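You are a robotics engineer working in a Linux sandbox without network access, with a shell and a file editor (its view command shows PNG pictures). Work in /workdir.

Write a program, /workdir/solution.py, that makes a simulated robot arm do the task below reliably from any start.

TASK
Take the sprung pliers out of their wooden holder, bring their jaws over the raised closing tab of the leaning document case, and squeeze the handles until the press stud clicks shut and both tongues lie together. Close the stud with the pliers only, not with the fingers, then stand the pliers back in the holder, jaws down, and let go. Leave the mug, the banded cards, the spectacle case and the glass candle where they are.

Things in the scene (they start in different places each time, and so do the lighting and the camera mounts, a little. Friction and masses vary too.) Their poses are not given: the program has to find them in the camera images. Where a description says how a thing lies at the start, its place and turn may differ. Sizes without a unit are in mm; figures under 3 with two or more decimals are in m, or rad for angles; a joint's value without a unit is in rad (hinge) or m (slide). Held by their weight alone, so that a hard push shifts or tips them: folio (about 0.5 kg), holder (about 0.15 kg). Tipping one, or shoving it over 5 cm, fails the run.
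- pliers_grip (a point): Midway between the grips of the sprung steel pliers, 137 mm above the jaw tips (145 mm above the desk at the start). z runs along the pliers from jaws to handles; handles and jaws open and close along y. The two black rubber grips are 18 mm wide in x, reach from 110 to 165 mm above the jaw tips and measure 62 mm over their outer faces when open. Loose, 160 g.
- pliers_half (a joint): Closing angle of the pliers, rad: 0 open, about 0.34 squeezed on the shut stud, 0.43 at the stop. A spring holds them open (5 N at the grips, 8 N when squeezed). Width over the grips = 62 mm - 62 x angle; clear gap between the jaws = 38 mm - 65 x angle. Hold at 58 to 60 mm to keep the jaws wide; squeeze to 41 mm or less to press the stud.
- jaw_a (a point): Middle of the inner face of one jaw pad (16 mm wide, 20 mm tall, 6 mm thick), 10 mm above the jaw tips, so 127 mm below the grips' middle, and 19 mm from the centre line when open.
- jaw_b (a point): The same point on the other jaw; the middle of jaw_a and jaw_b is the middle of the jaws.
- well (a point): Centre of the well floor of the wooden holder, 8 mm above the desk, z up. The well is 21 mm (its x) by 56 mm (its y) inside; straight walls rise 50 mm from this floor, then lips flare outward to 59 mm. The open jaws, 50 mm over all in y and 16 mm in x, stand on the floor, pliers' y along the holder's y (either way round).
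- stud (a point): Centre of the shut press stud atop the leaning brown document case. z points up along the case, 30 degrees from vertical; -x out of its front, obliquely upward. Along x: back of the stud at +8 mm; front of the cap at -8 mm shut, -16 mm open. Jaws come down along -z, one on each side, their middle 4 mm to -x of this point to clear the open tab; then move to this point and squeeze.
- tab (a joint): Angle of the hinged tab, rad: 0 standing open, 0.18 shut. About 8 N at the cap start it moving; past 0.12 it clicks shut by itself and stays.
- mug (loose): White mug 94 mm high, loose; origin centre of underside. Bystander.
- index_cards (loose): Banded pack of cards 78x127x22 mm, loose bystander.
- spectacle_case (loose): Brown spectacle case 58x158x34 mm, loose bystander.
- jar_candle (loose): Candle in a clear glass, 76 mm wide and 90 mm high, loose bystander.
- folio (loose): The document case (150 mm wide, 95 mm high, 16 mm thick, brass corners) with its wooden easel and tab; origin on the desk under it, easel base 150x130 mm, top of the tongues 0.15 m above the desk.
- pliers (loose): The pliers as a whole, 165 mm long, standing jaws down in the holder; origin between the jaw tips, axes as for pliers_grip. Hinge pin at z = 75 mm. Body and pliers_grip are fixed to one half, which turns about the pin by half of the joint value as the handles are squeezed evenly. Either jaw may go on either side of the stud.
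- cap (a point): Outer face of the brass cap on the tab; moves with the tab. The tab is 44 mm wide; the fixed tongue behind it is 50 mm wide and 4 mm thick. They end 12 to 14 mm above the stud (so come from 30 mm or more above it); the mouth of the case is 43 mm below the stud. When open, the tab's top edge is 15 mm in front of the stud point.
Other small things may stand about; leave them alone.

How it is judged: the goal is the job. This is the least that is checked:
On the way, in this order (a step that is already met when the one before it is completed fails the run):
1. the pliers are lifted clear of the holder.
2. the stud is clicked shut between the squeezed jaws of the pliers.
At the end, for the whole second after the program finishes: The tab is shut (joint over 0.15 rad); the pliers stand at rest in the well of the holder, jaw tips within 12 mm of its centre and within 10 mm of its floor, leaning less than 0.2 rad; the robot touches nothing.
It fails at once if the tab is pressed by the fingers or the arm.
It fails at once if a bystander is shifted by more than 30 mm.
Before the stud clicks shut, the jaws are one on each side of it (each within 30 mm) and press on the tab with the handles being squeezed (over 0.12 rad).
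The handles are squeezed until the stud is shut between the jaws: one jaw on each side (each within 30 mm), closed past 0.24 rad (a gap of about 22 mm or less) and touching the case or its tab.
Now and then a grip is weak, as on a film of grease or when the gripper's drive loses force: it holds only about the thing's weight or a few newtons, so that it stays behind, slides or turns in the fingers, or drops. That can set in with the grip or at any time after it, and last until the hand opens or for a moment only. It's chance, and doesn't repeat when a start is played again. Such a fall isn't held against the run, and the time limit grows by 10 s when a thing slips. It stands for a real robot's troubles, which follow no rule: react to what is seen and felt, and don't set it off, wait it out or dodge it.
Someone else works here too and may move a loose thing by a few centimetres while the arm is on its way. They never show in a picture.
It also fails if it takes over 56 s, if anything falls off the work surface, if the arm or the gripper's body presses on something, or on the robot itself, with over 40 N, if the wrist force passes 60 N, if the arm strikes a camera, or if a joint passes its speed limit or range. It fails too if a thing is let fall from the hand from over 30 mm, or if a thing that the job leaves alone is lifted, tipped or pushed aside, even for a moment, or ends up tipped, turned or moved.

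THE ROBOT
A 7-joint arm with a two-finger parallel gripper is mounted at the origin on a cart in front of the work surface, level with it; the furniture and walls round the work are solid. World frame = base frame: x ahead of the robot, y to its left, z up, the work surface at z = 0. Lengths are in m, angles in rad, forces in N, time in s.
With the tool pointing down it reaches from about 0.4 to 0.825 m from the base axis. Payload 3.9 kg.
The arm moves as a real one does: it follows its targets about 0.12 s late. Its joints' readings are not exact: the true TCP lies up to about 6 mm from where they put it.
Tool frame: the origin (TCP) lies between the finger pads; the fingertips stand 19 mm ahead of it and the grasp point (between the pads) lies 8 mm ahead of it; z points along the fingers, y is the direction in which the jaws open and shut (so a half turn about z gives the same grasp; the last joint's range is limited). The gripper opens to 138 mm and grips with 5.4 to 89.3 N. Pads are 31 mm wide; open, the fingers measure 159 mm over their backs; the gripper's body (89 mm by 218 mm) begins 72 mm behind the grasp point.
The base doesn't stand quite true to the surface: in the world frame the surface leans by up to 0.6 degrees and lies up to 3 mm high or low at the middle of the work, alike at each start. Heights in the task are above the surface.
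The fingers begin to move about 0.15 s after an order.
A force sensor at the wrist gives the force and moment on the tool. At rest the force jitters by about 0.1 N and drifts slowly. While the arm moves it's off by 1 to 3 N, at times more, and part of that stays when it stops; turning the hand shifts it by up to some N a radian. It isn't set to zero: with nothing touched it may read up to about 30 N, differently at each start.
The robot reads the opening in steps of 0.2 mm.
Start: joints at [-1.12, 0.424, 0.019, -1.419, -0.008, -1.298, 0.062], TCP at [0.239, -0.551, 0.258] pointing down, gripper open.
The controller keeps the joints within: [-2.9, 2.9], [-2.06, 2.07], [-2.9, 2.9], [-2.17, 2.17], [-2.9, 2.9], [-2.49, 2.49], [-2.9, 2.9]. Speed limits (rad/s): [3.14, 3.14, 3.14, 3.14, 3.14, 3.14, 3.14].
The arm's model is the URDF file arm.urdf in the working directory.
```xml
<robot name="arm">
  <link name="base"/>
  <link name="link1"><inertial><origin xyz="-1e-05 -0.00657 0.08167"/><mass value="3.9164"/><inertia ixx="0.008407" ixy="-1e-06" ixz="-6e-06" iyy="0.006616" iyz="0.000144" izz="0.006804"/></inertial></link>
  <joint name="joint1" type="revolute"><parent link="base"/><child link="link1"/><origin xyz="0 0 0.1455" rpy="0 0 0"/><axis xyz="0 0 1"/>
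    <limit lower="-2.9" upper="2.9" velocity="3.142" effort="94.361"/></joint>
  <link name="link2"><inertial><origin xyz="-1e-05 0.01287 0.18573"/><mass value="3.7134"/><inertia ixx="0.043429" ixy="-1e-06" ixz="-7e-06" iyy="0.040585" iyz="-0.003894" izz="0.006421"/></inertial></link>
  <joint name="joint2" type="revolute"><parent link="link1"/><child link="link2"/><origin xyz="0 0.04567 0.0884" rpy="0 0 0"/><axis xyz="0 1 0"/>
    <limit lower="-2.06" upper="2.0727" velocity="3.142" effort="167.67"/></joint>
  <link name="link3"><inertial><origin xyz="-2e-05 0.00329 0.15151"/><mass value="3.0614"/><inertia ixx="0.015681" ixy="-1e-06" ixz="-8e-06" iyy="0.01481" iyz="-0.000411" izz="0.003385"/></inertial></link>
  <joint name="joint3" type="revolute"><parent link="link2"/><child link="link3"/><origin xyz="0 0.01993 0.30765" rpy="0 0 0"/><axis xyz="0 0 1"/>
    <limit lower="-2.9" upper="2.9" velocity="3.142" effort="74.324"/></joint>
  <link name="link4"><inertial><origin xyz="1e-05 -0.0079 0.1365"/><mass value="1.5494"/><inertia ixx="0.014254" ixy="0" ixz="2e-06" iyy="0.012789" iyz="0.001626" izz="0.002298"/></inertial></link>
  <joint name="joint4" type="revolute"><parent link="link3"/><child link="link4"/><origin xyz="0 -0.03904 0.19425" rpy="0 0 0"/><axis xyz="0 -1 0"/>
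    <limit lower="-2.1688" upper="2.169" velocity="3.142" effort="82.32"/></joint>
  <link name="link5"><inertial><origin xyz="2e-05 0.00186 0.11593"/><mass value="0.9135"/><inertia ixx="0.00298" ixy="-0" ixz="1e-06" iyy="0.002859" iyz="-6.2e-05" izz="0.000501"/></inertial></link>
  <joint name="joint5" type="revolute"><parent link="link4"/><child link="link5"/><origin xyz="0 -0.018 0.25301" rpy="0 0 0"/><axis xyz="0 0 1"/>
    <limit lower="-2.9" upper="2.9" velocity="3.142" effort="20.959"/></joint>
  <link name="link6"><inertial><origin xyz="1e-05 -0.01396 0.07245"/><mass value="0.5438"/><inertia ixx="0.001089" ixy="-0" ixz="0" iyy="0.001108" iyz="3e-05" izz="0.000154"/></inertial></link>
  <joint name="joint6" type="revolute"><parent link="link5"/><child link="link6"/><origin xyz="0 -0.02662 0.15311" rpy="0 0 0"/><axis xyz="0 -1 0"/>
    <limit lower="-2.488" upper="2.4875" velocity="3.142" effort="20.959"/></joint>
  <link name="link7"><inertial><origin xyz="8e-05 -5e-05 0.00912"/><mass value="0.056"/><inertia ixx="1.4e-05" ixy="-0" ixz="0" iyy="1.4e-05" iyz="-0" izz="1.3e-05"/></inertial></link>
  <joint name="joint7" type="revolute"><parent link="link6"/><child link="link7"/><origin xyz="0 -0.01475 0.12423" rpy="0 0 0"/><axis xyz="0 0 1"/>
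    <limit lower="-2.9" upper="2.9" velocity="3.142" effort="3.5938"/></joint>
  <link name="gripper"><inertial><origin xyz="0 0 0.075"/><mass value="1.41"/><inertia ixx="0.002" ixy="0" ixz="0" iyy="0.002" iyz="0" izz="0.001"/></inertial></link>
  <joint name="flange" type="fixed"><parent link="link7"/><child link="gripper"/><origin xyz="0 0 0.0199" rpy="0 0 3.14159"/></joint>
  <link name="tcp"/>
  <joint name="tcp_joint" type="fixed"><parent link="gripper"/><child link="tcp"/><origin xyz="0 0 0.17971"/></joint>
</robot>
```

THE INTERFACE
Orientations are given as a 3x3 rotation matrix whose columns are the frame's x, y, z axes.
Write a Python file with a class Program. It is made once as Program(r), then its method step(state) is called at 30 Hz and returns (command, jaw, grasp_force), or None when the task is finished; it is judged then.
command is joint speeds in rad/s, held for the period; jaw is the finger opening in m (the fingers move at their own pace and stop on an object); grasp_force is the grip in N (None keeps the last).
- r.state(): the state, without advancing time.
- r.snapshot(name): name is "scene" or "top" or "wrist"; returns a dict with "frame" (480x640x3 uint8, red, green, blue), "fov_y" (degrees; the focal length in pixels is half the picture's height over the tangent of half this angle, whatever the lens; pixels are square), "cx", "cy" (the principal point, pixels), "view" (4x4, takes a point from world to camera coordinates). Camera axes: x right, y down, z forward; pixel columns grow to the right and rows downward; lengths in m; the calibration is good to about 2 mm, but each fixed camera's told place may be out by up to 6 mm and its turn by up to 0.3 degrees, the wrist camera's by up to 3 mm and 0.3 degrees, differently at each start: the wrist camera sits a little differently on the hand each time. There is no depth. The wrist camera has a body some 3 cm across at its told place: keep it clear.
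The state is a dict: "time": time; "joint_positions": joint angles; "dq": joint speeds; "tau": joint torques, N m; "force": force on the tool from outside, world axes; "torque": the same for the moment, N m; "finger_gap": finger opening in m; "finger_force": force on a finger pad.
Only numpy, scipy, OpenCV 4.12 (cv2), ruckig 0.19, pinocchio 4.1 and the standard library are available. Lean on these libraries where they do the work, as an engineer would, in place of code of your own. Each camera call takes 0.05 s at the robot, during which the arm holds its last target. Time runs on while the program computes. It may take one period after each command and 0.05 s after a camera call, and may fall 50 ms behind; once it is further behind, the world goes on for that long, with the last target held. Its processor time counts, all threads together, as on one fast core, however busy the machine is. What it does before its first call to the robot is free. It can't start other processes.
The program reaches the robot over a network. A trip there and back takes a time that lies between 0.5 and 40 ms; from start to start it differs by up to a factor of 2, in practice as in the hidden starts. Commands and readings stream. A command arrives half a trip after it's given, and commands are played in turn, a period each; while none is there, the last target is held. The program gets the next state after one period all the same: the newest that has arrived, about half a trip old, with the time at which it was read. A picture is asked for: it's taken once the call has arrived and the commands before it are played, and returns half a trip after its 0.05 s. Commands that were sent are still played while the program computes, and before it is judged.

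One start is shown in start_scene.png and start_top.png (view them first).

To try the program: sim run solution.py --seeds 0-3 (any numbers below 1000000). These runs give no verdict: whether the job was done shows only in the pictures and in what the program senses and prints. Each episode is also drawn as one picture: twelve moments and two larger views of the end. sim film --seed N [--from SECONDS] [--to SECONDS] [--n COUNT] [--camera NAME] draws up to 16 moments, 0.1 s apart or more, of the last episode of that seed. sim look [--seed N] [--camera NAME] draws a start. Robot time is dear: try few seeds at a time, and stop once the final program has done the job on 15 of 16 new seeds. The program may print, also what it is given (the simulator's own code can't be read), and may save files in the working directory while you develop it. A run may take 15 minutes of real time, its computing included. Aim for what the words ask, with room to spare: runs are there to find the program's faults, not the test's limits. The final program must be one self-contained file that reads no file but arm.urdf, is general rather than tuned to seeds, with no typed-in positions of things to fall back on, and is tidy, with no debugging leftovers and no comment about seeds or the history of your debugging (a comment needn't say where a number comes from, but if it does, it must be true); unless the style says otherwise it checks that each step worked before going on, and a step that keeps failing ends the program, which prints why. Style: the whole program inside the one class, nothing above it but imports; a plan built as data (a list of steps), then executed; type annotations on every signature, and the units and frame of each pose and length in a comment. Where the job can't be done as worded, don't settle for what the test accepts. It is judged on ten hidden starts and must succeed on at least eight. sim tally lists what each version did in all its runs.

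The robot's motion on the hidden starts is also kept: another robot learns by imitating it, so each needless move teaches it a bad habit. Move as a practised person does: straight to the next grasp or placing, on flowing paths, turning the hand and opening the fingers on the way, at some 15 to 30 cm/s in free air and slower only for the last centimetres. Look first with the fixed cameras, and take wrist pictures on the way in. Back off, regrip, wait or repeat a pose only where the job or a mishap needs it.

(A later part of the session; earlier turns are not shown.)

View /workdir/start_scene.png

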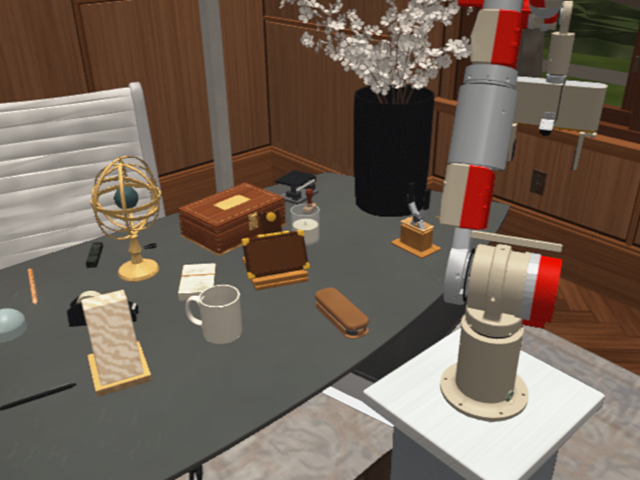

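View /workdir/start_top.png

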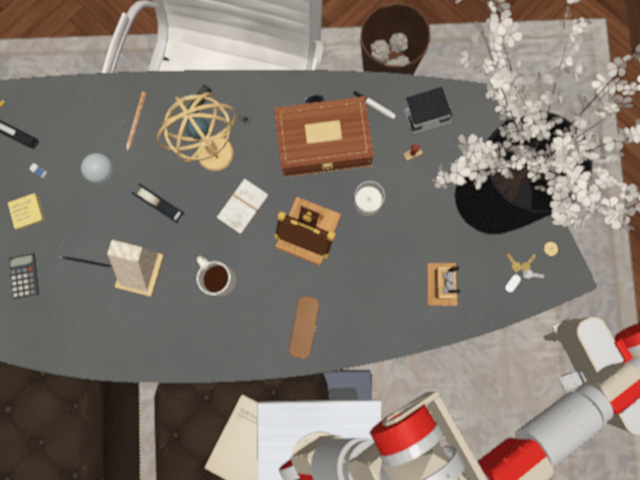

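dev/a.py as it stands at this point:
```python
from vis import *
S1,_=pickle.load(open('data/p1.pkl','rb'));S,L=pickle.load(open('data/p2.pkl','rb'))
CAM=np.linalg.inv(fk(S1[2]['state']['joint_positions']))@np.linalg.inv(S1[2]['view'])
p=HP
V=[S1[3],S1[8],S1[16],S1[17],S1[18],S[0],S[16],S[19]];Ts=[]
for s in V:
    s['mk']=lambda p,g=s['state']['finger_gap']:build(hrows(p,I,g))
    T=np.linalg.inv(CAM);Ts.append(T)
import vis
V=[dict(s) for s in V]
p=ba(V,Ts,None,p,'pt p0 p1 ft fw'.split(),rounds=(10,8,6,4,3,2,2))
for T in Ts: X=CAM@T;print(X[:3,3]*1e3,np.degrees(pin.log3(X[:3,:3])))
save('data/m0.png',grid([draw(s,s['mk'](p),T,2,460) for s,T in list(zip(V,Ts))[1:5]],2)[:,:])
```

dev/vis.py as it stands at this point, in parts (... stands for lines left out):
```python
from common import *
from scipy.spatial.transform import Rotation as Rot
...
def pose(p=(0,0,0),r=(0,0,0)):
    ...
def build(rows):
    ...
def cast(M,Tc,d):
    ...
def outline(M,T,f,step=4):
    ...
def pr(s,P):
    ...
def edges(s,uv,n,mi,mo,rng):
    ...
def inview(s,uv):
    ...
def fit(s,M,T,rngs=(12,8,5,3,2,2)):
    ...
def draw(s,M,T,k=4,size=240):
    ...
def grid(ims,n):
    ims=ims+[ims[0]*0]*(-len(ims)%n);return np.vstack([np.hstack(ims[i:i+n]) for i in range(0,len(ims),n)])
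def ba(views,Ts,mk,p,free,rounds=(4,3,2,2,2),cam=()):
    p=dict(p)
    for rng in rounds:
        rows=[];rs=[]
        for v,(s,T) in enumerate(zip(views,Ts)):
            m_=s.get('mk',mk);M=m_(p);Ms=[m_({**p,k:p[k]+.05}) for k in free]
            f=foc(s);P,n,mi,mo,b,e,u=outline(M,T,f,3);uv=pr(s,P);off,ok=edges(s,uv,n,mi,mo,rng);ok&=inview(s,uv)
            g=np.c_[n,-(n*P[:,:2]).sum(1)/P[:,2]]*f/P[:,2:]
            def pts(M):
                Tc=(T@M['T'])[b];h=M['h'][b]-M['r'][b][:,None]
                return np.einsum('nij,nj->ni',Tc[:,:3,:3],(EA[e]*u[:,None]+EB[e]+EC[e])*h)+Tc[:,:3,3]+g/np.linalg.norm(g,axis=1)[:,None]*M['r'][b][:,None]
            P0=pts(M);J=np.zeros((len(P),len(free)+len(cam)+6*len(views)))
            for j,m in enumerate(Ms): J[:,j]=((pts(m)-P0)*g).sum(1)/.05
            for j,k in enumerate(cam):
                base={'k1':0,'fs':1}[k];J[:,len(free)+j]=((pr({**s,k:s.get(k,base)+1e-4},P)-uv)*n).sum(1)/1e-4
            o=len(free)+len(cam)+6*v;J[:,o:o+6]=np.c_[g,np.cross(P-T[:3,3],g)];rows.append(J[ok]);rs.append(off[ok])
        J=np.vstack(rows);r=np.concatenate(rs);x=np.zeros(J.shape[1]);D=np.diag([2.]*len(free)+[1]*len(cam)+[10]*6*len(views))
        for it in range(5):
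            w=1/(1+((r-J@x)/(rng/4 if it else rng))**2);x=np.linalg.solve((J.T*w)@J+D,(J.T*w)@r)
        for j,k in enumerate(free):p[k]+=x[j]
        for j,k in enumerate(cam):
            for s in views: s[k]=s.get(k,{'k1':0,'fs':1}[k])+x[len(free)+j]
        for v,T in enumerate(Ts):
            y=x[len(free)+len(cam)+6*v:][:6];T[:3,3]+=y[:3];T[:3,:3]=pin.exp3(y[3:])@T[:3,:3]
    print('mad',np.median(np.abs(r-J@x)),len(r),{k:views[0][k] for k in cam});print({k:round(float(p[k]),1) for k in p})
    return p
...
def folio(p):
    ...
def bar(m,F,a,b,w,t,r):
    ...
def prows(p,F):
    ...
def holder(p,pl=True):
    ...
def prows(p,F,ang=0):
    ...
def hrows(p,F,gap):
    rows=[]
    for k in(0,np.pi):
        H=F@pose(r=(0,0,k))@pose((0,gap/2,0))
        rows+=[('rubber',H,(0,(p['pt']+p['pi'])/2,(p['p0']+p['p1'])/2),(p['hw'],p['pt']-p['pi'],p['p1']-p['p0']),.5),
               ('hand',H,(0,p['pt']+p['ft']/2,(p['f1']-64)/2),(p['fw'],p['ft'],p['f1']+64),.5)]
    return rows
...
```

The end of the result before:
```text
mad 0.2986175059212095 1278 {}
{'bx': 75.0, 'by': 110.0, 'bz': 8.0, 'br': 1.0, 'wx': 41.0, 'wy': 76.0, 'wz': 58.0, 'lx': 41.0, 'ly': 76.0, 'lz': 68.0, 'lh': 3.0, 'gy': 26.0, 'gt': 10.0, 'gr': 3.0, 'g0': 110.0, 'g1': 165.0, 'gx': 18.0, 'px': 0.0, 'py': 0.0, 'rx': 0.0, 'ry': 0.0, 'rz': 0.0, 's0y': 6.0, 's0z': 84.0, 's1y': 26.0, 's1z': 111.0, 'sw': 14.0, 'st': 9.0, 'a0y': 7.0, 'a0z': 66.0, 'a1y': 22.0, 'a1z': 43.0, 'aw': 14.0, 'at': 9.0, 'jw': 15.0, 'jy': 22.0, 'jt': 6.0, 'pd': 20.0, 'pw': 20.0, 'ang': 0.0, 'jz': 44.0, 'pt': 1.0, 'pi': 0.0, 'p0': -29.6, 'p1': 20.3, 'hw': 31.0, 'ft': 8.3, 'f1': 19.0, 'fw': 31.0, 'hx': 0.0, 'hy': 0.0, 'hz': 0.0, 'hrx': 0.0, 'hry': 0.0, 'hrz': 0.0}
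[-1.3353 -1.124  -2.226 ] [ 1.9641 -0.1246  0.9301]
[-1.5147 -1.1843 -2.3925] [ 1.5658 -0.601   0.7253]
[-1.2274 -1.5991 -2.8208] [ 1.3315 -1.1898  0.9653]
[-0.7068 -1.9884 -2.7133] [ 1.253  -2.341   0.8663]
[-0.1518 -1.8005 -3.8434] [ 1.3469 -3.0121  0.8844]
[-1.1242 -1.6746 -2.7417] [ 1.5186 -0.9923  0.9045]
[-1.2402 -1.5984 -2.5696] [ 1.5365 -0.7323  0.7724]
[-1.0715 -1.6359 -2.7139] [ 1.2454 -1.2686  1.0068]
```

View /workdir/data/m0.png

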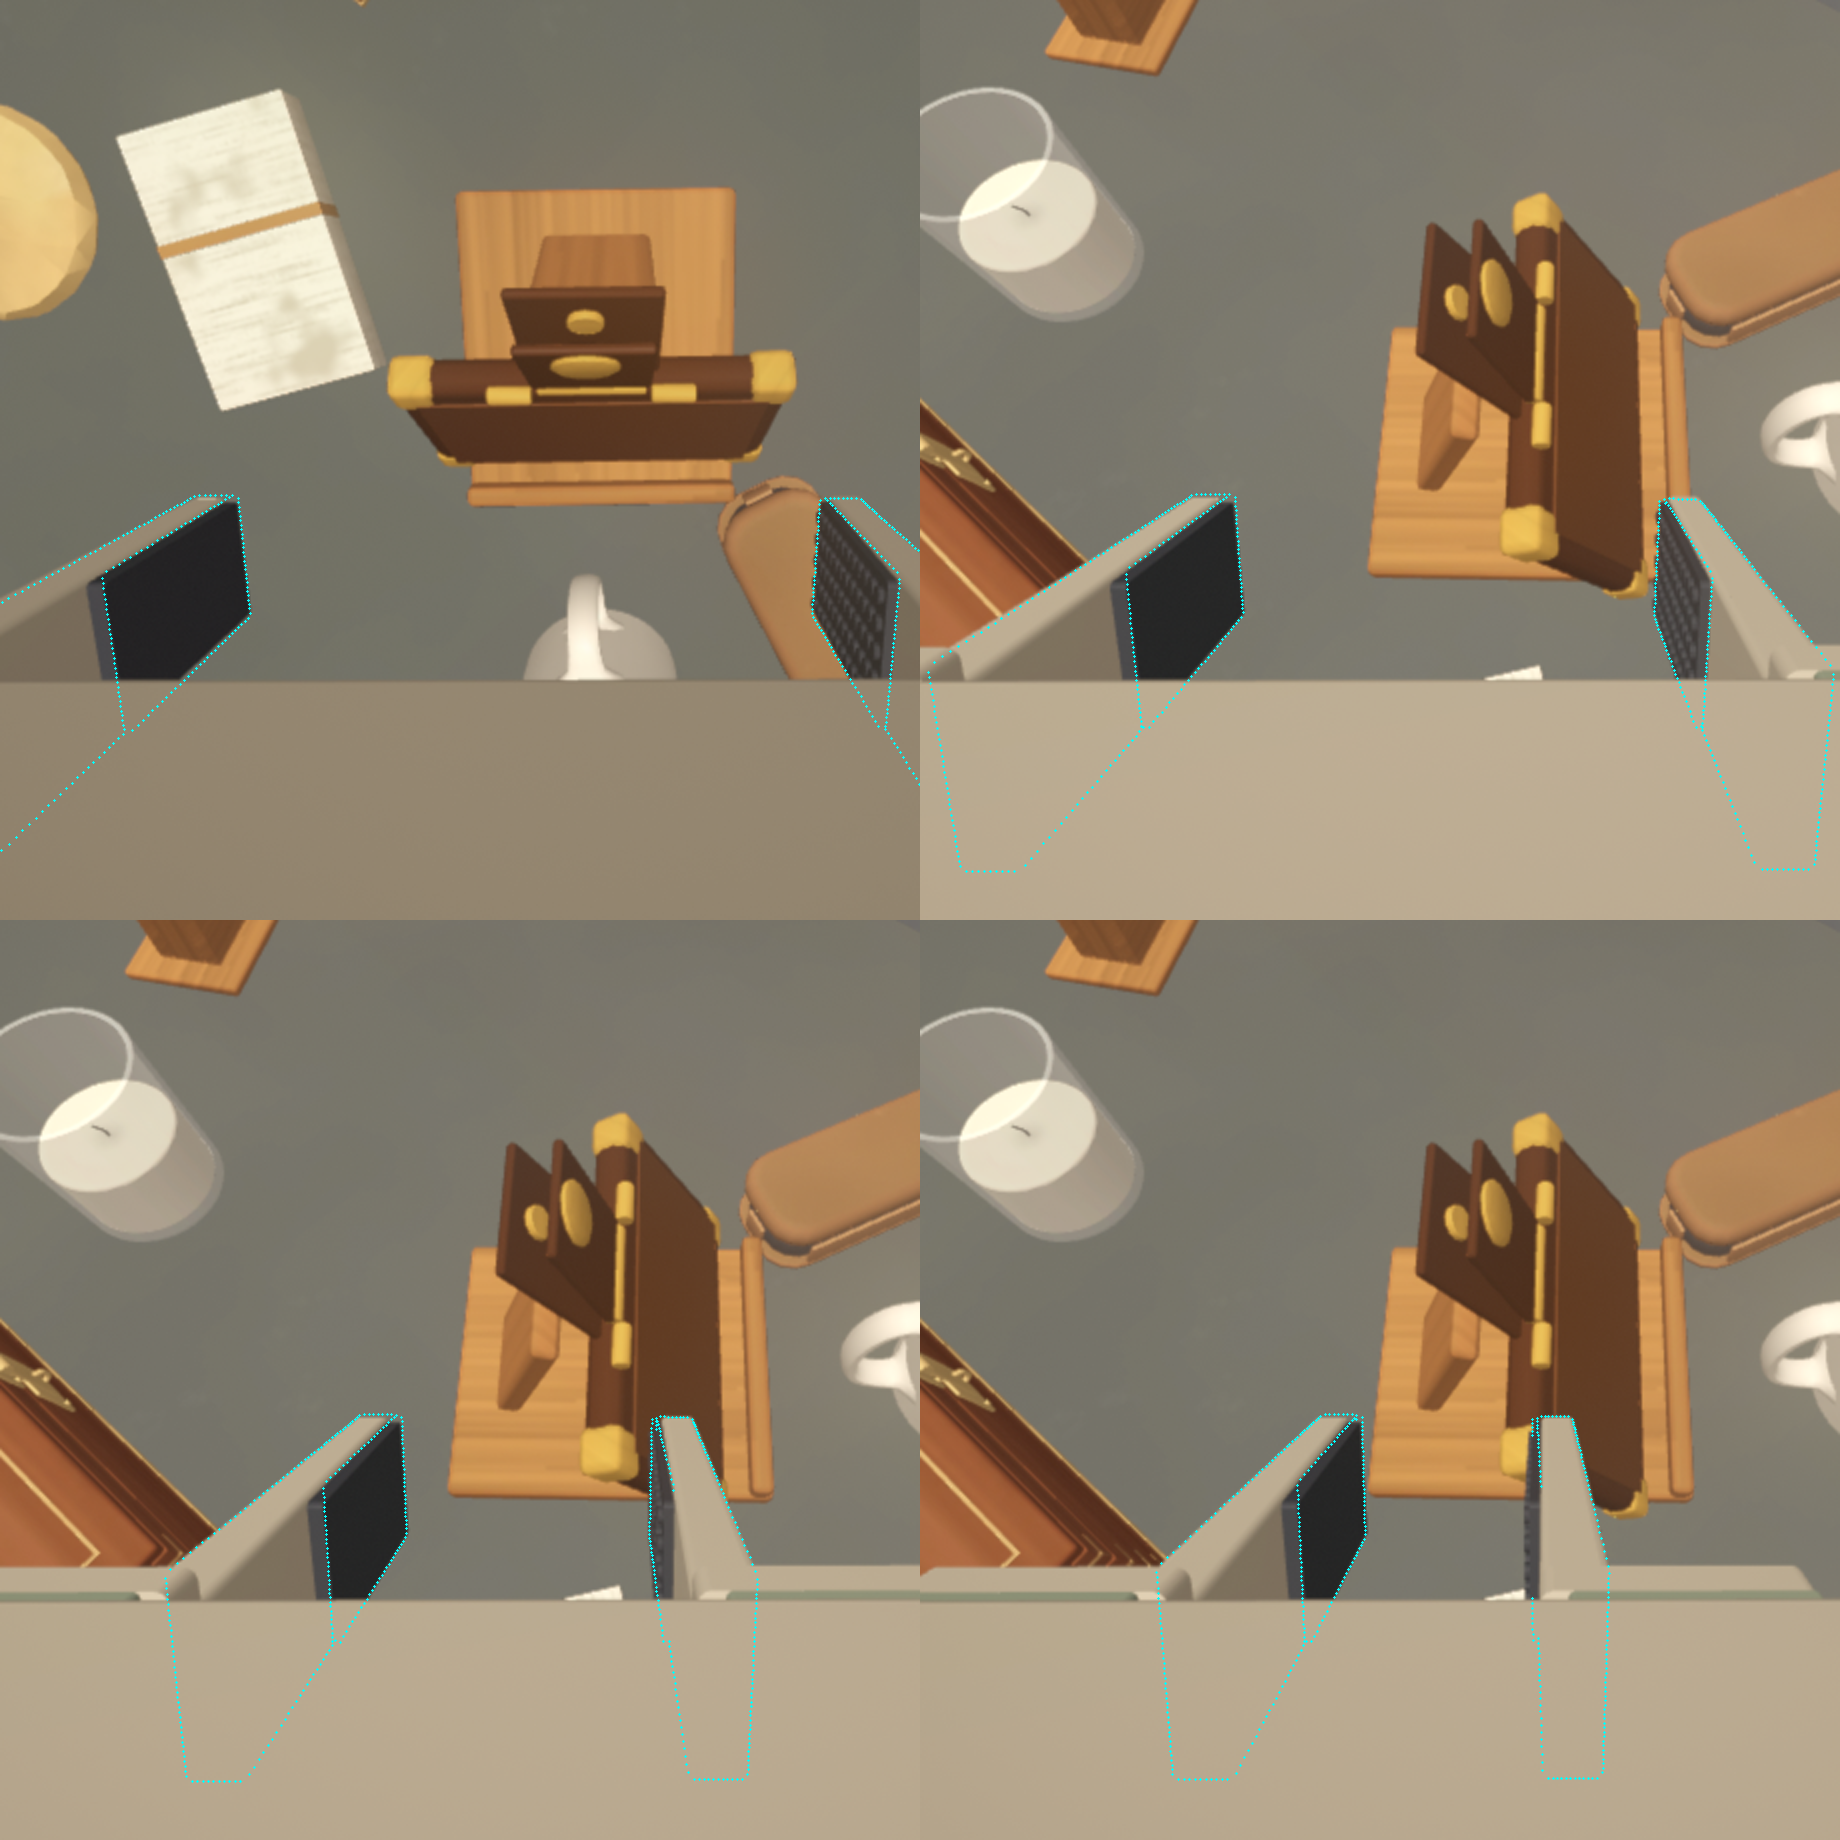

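```bash
cd /workdir; sed -i 's/rounds=(4,3,2,2,2),cam=()):/rounds=(4,3,2,2,2),cam=(),lock=10):/; s/+\[10\]\*6\*len(views)/+[lock]*6*len(views)/' dev/vis.py
cat > dev/a.py <<'E'
from vis import *
S1,_=pickle.load(open('data/p1.pkl','rb'));S,L=pickle.load(open('data/p2.pkl','rb'))
CAM=np.linalg.inv(fk(S1[2]['state']['joint_positions']))@np.linalg.inv(S1[2]['view'])
p=HP;p.update(pt=3,p0=-25,p1=17,ft=7,f1=18,fw=31,hw=29,hx=-1,hy=-1.5,hz=-1)
V=[dict(s) for s in [S1[3],S1[8],S1[16],S1[17],S1[18],S[0],S[16],S[19]]];Ts=[]
HF=lambda p:pose(np.array([p['hx'],p['hy'],p['hz']])/1e3)
for s in V:
    s['mk']=lambda p,g=s['state']['finger_gap']:build(hrows(p,HF(p),g));Ts.append(np.linalg.inv(CAM))
p=ba(V,Ts,None,p,'pt p0 p1 ft fw hw hx hy hz f1'.split(),rounds=(6,4,4,3,2,2),lock=1e12)
save('data/m0.png',grid([cv2.resize(draw(s,s['mk'](p),T,4,460)[800:1400],None,fx=1,fy=1) for s,T in list(zip(V,Ts))[3:6]],1))
pickle.dump(p,open('data/hp.pkl','wb'))
E
python3 dev/a.py
```

View /workdir/data/m0.png

```text
mad 0.32307767087953077 1178 {}
{'bx': 75.0, 'by': 110.0, 'bz': 8.0, 'br': 1.0, 'wx': 41.0, 'wy': 76.0, 'wz': 58.0, 'lx': 41.0, 'ly': 76.0, 'lz': 68.0, 'lh': 3.0, 'gy': 26.0, 'gt': 10.0, 'gr': 3.0, 'g0': 110.0, 'g1': 165.0, 'gx': 18.0, 'px': 0.0, 'py': 0.0, 'rx': 0.0, 'ry': 0.0, 'rz': 0.0, 's0y': 6.0, 's0z': 84.0, 's1y': 26.0, 's1z': 111.0, 'sw': 14.0, 'st': 9.0, 'a0y': 7.0, 'a0z': 66.0, 'a1y': 22.0, 'a1z': 43.0, 'aw': 14.0, 'at': 9.0, 'jw': 15.0, 'jy': 22.0, 'jt': 6.0, 'pd': 20.0, 'pw': 20.0, 'ang': 0.0, 'jz': 44.0, 'pt': 2.9, 'pi': 0.0, 'p0': -25.7, 'p1': 18.7, 'hw': 29.1, 'ft': 8.0, 'f1': 18.0, 'fw': 30.9, 'hx': -1.9, 'hy': -2.7, 'hz': -0.9, 'hrx': 0.0, 'hry': 0.0, 'hrz': 0.0}
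```

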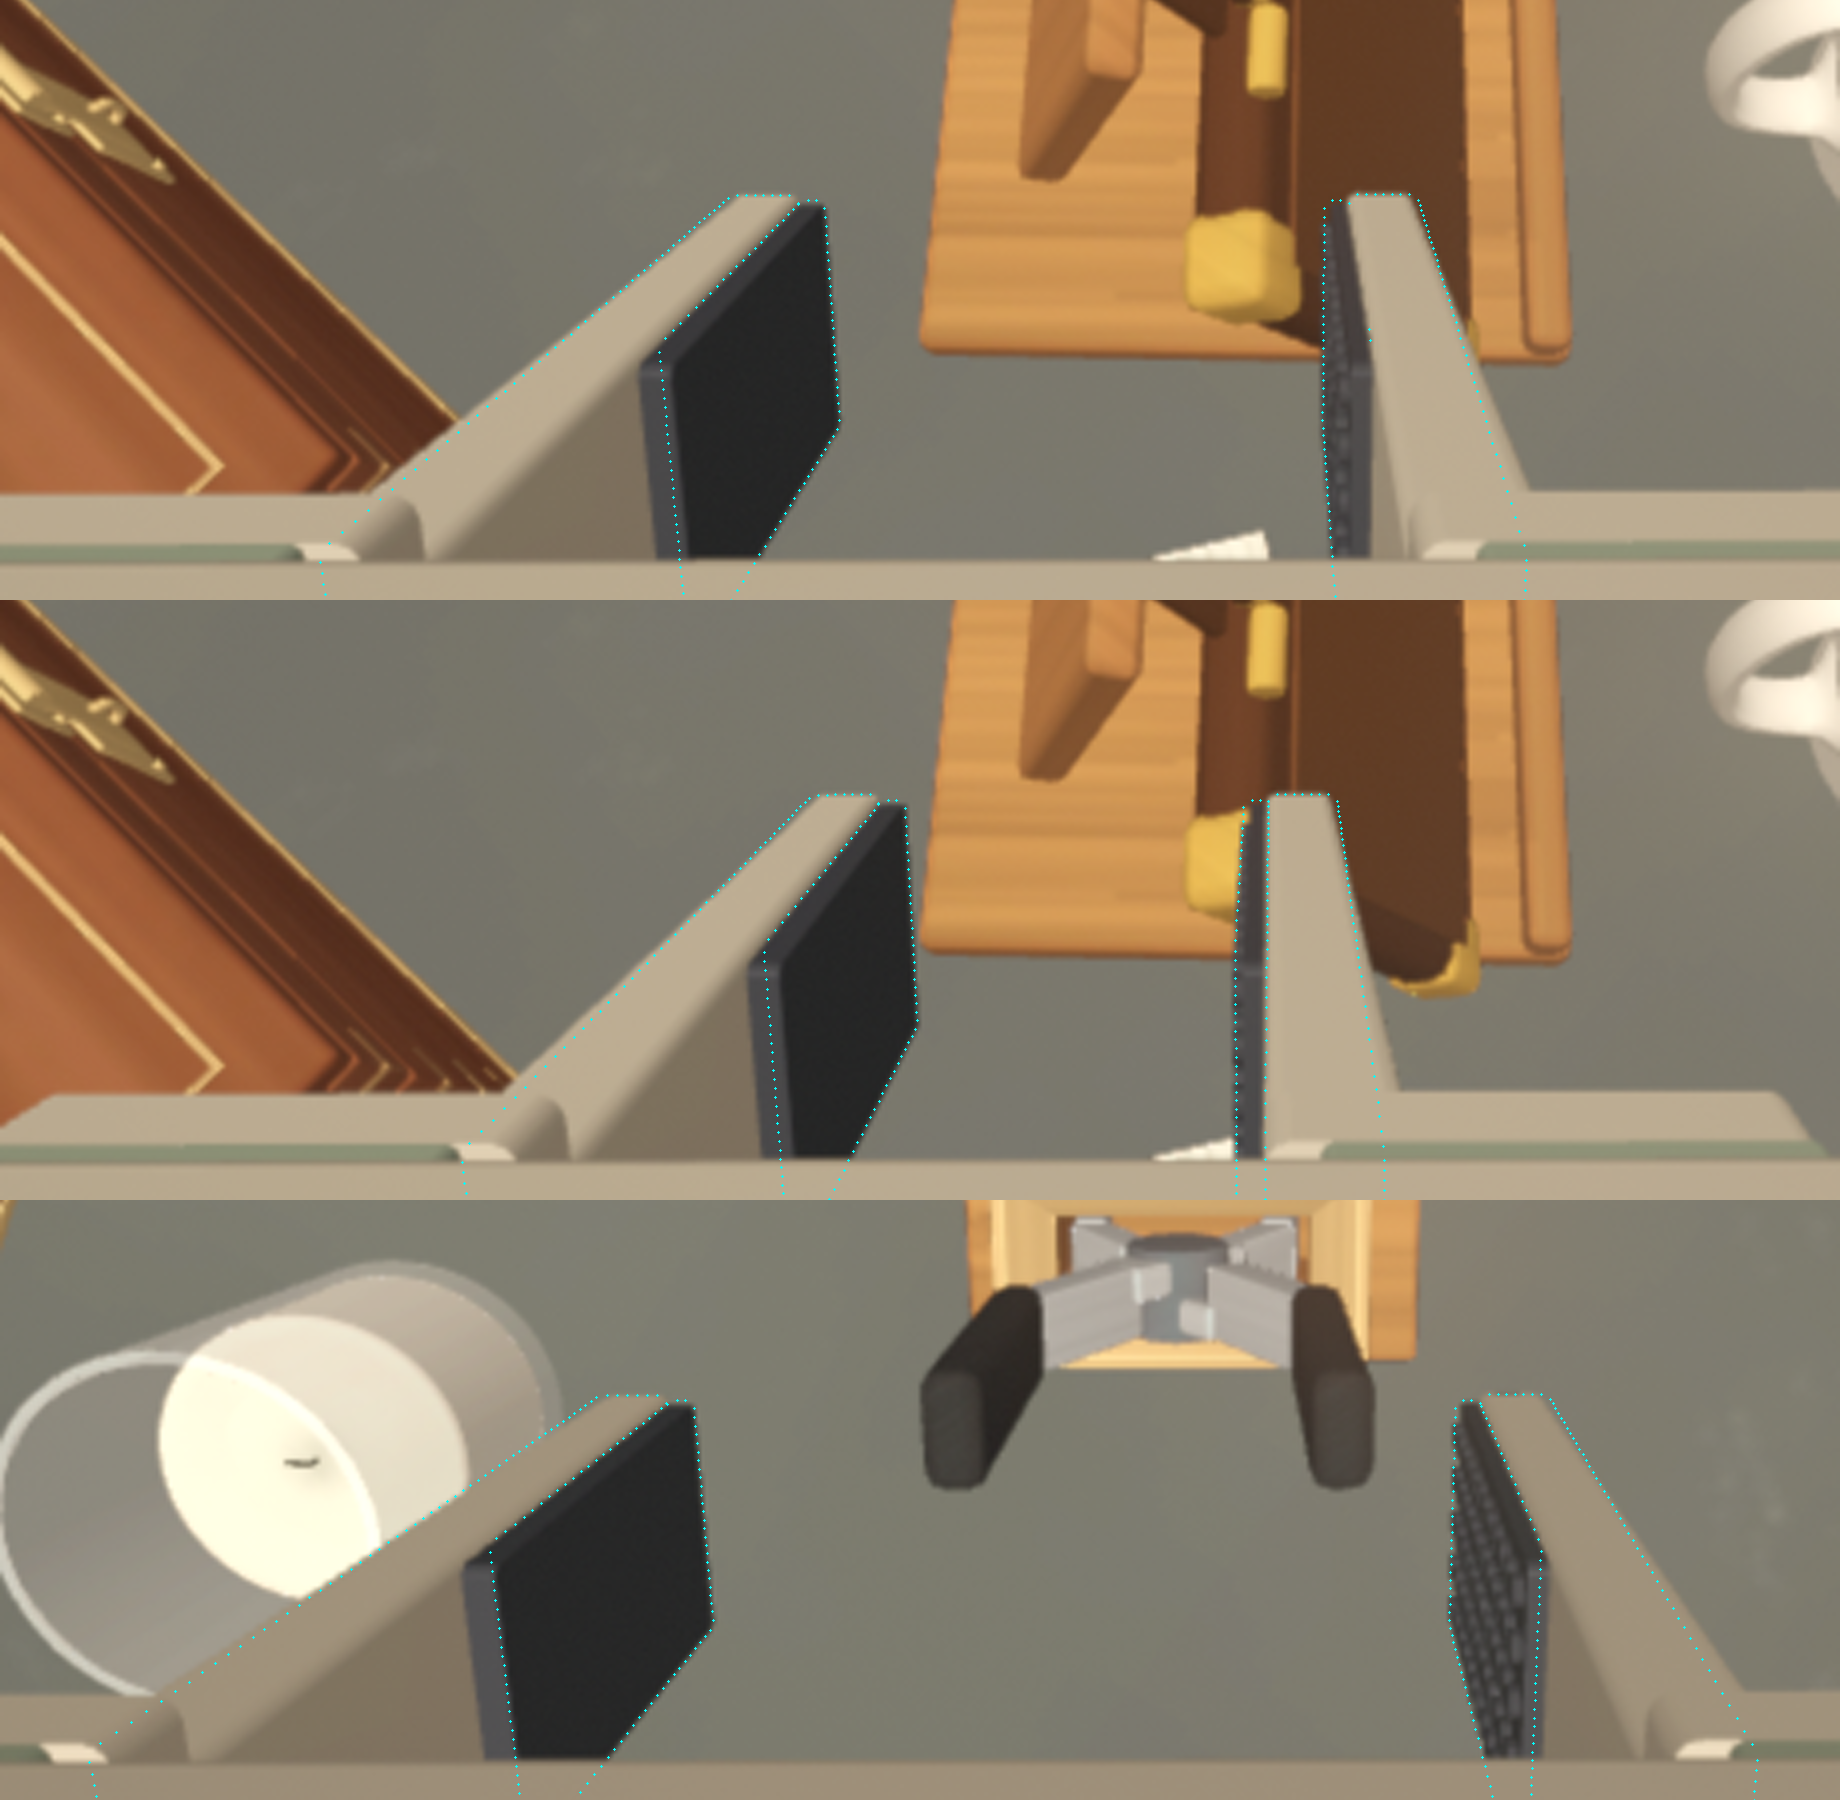

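```bash
cd /workdir; python3 - <<'E'
s=open('dev/vis.py').read()
s=s.replace("        H=F@pose(r=(0,0,k))@pose((0,gap/2,0))\n","        H=F@pose(r=(0,0,k))@pose((0,gap/2,0))\n        if k: p={**p,'p0':p['p0l'],'pt':p['ptl'],'pi':p['pil']}\n")
open('dev/vis.py','w').write(s)
s=open('dev/a.py').read()
s=s.replace("p.update(pt=3,p0=-25,p1=17,ft=7,f1=18,fw=31,hw=29,hx=-1,hy=-1.5,hz=-1)","p.update(pt=3,p0=-26,p0l=-28,ptl=3.5,pil=0,p1=18,ft=7.5,f1=18.5,fw=31,hw=28,hx=-1.9,hy=-2.7,hz=-1)").replace("'pt p0 p1","'pt p0 p0l ptl p1").replace("(6,4,4,3,2,2)","(4,3,3,2,2)")
open('dev/a.py','w').write(s)
E
python3 dev/a.py | tail -c 330
cat > dev/b.py <<'E'
from vis import *
S1,_=pickle.load(open('data/p1.pkl','rb'));S,L=pickle.load(open('data/p2.pkl','rb'))
CAM=np.linalg.inv(fk(S1[2]['state']['joint_positions']))@np.linalg.inv(S1[2]['view'])
p=pickle.load(open('data/hp.pkl','rb'));HF=pose(np.array([p['hx'],p['hy'],p['hz']])/1e3)
V=[];Ts=[]
W=pose((.5318,-.2774,0),(0,0,2.143))
for s in S1[3:8]+S[0:2]+[S[3]]:
    s=dict(s);s['mk']=holder if len(V)<7 else (lambda p:holder(p,False));T,q=fit(s,s['mk'](p),s['view']@W);V.append(s);Ts.append(T);print(q)
# lying
s=S[17];f=lambda u,v:onz(s,160+(u-960)/3,60+v/3,.018)
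a=(f(1300,158)+f(1543,125))/2;b=(f(1420,866)+f(1607,842))/2;z=(a-b)/np.linalg.norm(a-b);print(np.linalg.norm(a-b))
W=np.eye(4);W[:3,:3]=np.array([[0,0,1],np.cross(z,[0,0,1]),z]).T;W[:3,3]=b-[0,0,.009]
for s in (S[17],S[17],S[16]):
    s=dict(s);s['mk']=lambda p:build(prows(p,I));T,q=fit(s,s['mk'](p),s['view']@W);V.append(s);Ts.append(T);print(q)
G=HF@pose((0,0,.145),(np.pi,0,0))
for s in (S[3],S[12]):
    s=dict(s);s['mk']=lambda p:build(prows(p,I,.048)+hrows(p,np.linalg.inv(G)@HF@pose((p['hrx']/1e3,p['hry']/1e3,p['hrz']/1e3)),.059));T,q=fit(s,s['mk'](p),np.linalg.inv(CAM)@G,(5,4,3,2));V.append(s);Ts.append(T);print(q)
p=ba(V,Ts,None,p,'bx by br wx wy lx ly lz gy gt gr g0 gx px py rx ry rz s0y s0z s1y s1z sw st a0y a0z a1y a1z aw at jw jz pd pw hrx hry hrz'.split(),rounds=(3,3,2,2,2,2))
for s,T in zip(V,Ts):
    X=np.linalg.inv(s['view'])@T;print(X[:3,3]*1e3,np.degrees(Rot.from_matrix(X[:3,:3]).as_euler('xyz')))
for T in Ts[-2:]: X=np.linalg.inv(HF)@CAM@T;print(X[:3,3]*1e3,np.degrees(Rot.from_matrix(X[:3,:3]).as_euler('xyz')))
save('data/m1.png',grid([draw(V[i],V[i]['mk'](p),Ts[i],3,300 ) for i in (3,6,8,11)],2))
E
python3 dev/b.py
```

View /workdir/data/m1.png

```text
 22.0, 'a1z': 43.0, 'aw': 14.0, 'at': 9.0, 'jw': 15.0, 'jy': 22.0, 'jt': 6.0, 'pd': 20.0, 'pw': 20.0, 'ang': 0.0, 'jz': 44.0, 'pt': 2.6, 'pi': 0.0, 'p0': -29.0, 'p1': 20.0, 'hw': 28.9, 'ft': 7.9, 'f1': 19.5, 'fw': 30.8, 'hx': -1.8, 'hy': -2.6, 'hz': -2.6, 'hrx': 0.0, 'hry': 0.0, 'hrz': 0.0, 'p0l': -29.2, 'ptl': 3.1, 'pil': 0.0}
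0.7669491525423728
0.7391304347826086
0.7749077490774908
0.7133105802047781
0.7107438016528925
0.7782101167315175
0.683076923076923
0.8456375838926175
0.1628652909436853
0.5483870967741935
0.5483870967741935
0.5150214592274678
0.3559322033898305
0.36909871244635195
mad 0.2566278808612595 3775 {}
{'bx': 73.9, 'by': 108.5, 'bz': 8.0, 'br': 3.9, 'wx': 40.8, 'wy': 74.7, 'wz': 58.0, 'lx': 41.1, 'ly': 75.1, 'lz': 69.0, 'lh': 3.0, 'gy': 26.0, 'gt': 9.2, 'gr': 3.6, 'g0': 109.8, 'g1': 165.0, 'gx': 17.6, 'px': 0.3, 'py': 0.8, 'rx': 0.5, 'ry': -0.2, 'rz': -0.2, 's0y': 8.2, 's0z': 83.6, 's1y': 25.6, 's1z': 111.5, 'sw': 13.8, 'st': 7.6, 'a0y': 7.7, 'a0z': 67.2, 'a1y': 20.5, 'a1z': 43.9, 'aw': 14.3, 'at': 8.0, 'jw': 16.0, 'jy': 22.0, 'jt': 6.0, 'pd': 18.6, 'pw': 18.0, 'ang': 0.0, 'jz': 40.6, 'pt': 2.6, 'pi': 0.0, 'p0': -29.0, 'p1': 20.0, 'hw': 28.9, 'ft': 7.9, 'f1': 19.5, 'fw': 30.8, 'hx': -1.8, 'hy': -2.6, 'hz': -2.6, 'hrx': -2.3, 'hry': -0.2, 'hrz': -1.0, 'p0l': -29.2, 'ptl': 3.1, 'pil': 0.0}
[ 532.1783 -278.3827    6.527 ] [ -0.7758   0.2763 122.6252]
[ 534.8941 -278.7031    1.8073] [ -0.6938  -0.1391 122.5408]
[ 533.004  -275.8042    2.0195] [ -0.3108  -0.2179 122.6513]
[ 533.2215 -275.7232   -0.6928] [ -0.4263  -0.1671 122.6211]
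[ 530.176  -274.677     5.3072] [ -0.5299   0.4173 122.7865]
[ 531.5401 -278.6672    6.9691] [ -0.6896   0.097  122.5935]
[ 531.1938 -278.6668    5.1088] [ -0.6847   0.0675 122.7359]
[ 529.5413 -279.3948    7.8835] [ -0.4688   0.0085 122.5371]
[ 445.3688 -105.7163    2.4605] [  7.472  -84.6803 151.9462]
[ 445.3688 -105.7163    2.4605] [  7.472  -84.6803 151.9462]
[ 446.9587 -106.393     9.2545] [ -2.1517 -87.5231 161.2816]
[ 533.1131 -276.7617  156.3759] [  0.2609   0.317  -57.4989]
[594.0051  89.4042 178.3281] [30.0302 -0.8374 43.553 ]
[  1.8353  -0.6916 145.2004] [-179.5866   -0.2547    0.0854]
[  2.4087  -0.3139 145.0308] [-179.6897   -0.0481    0.0737]
```

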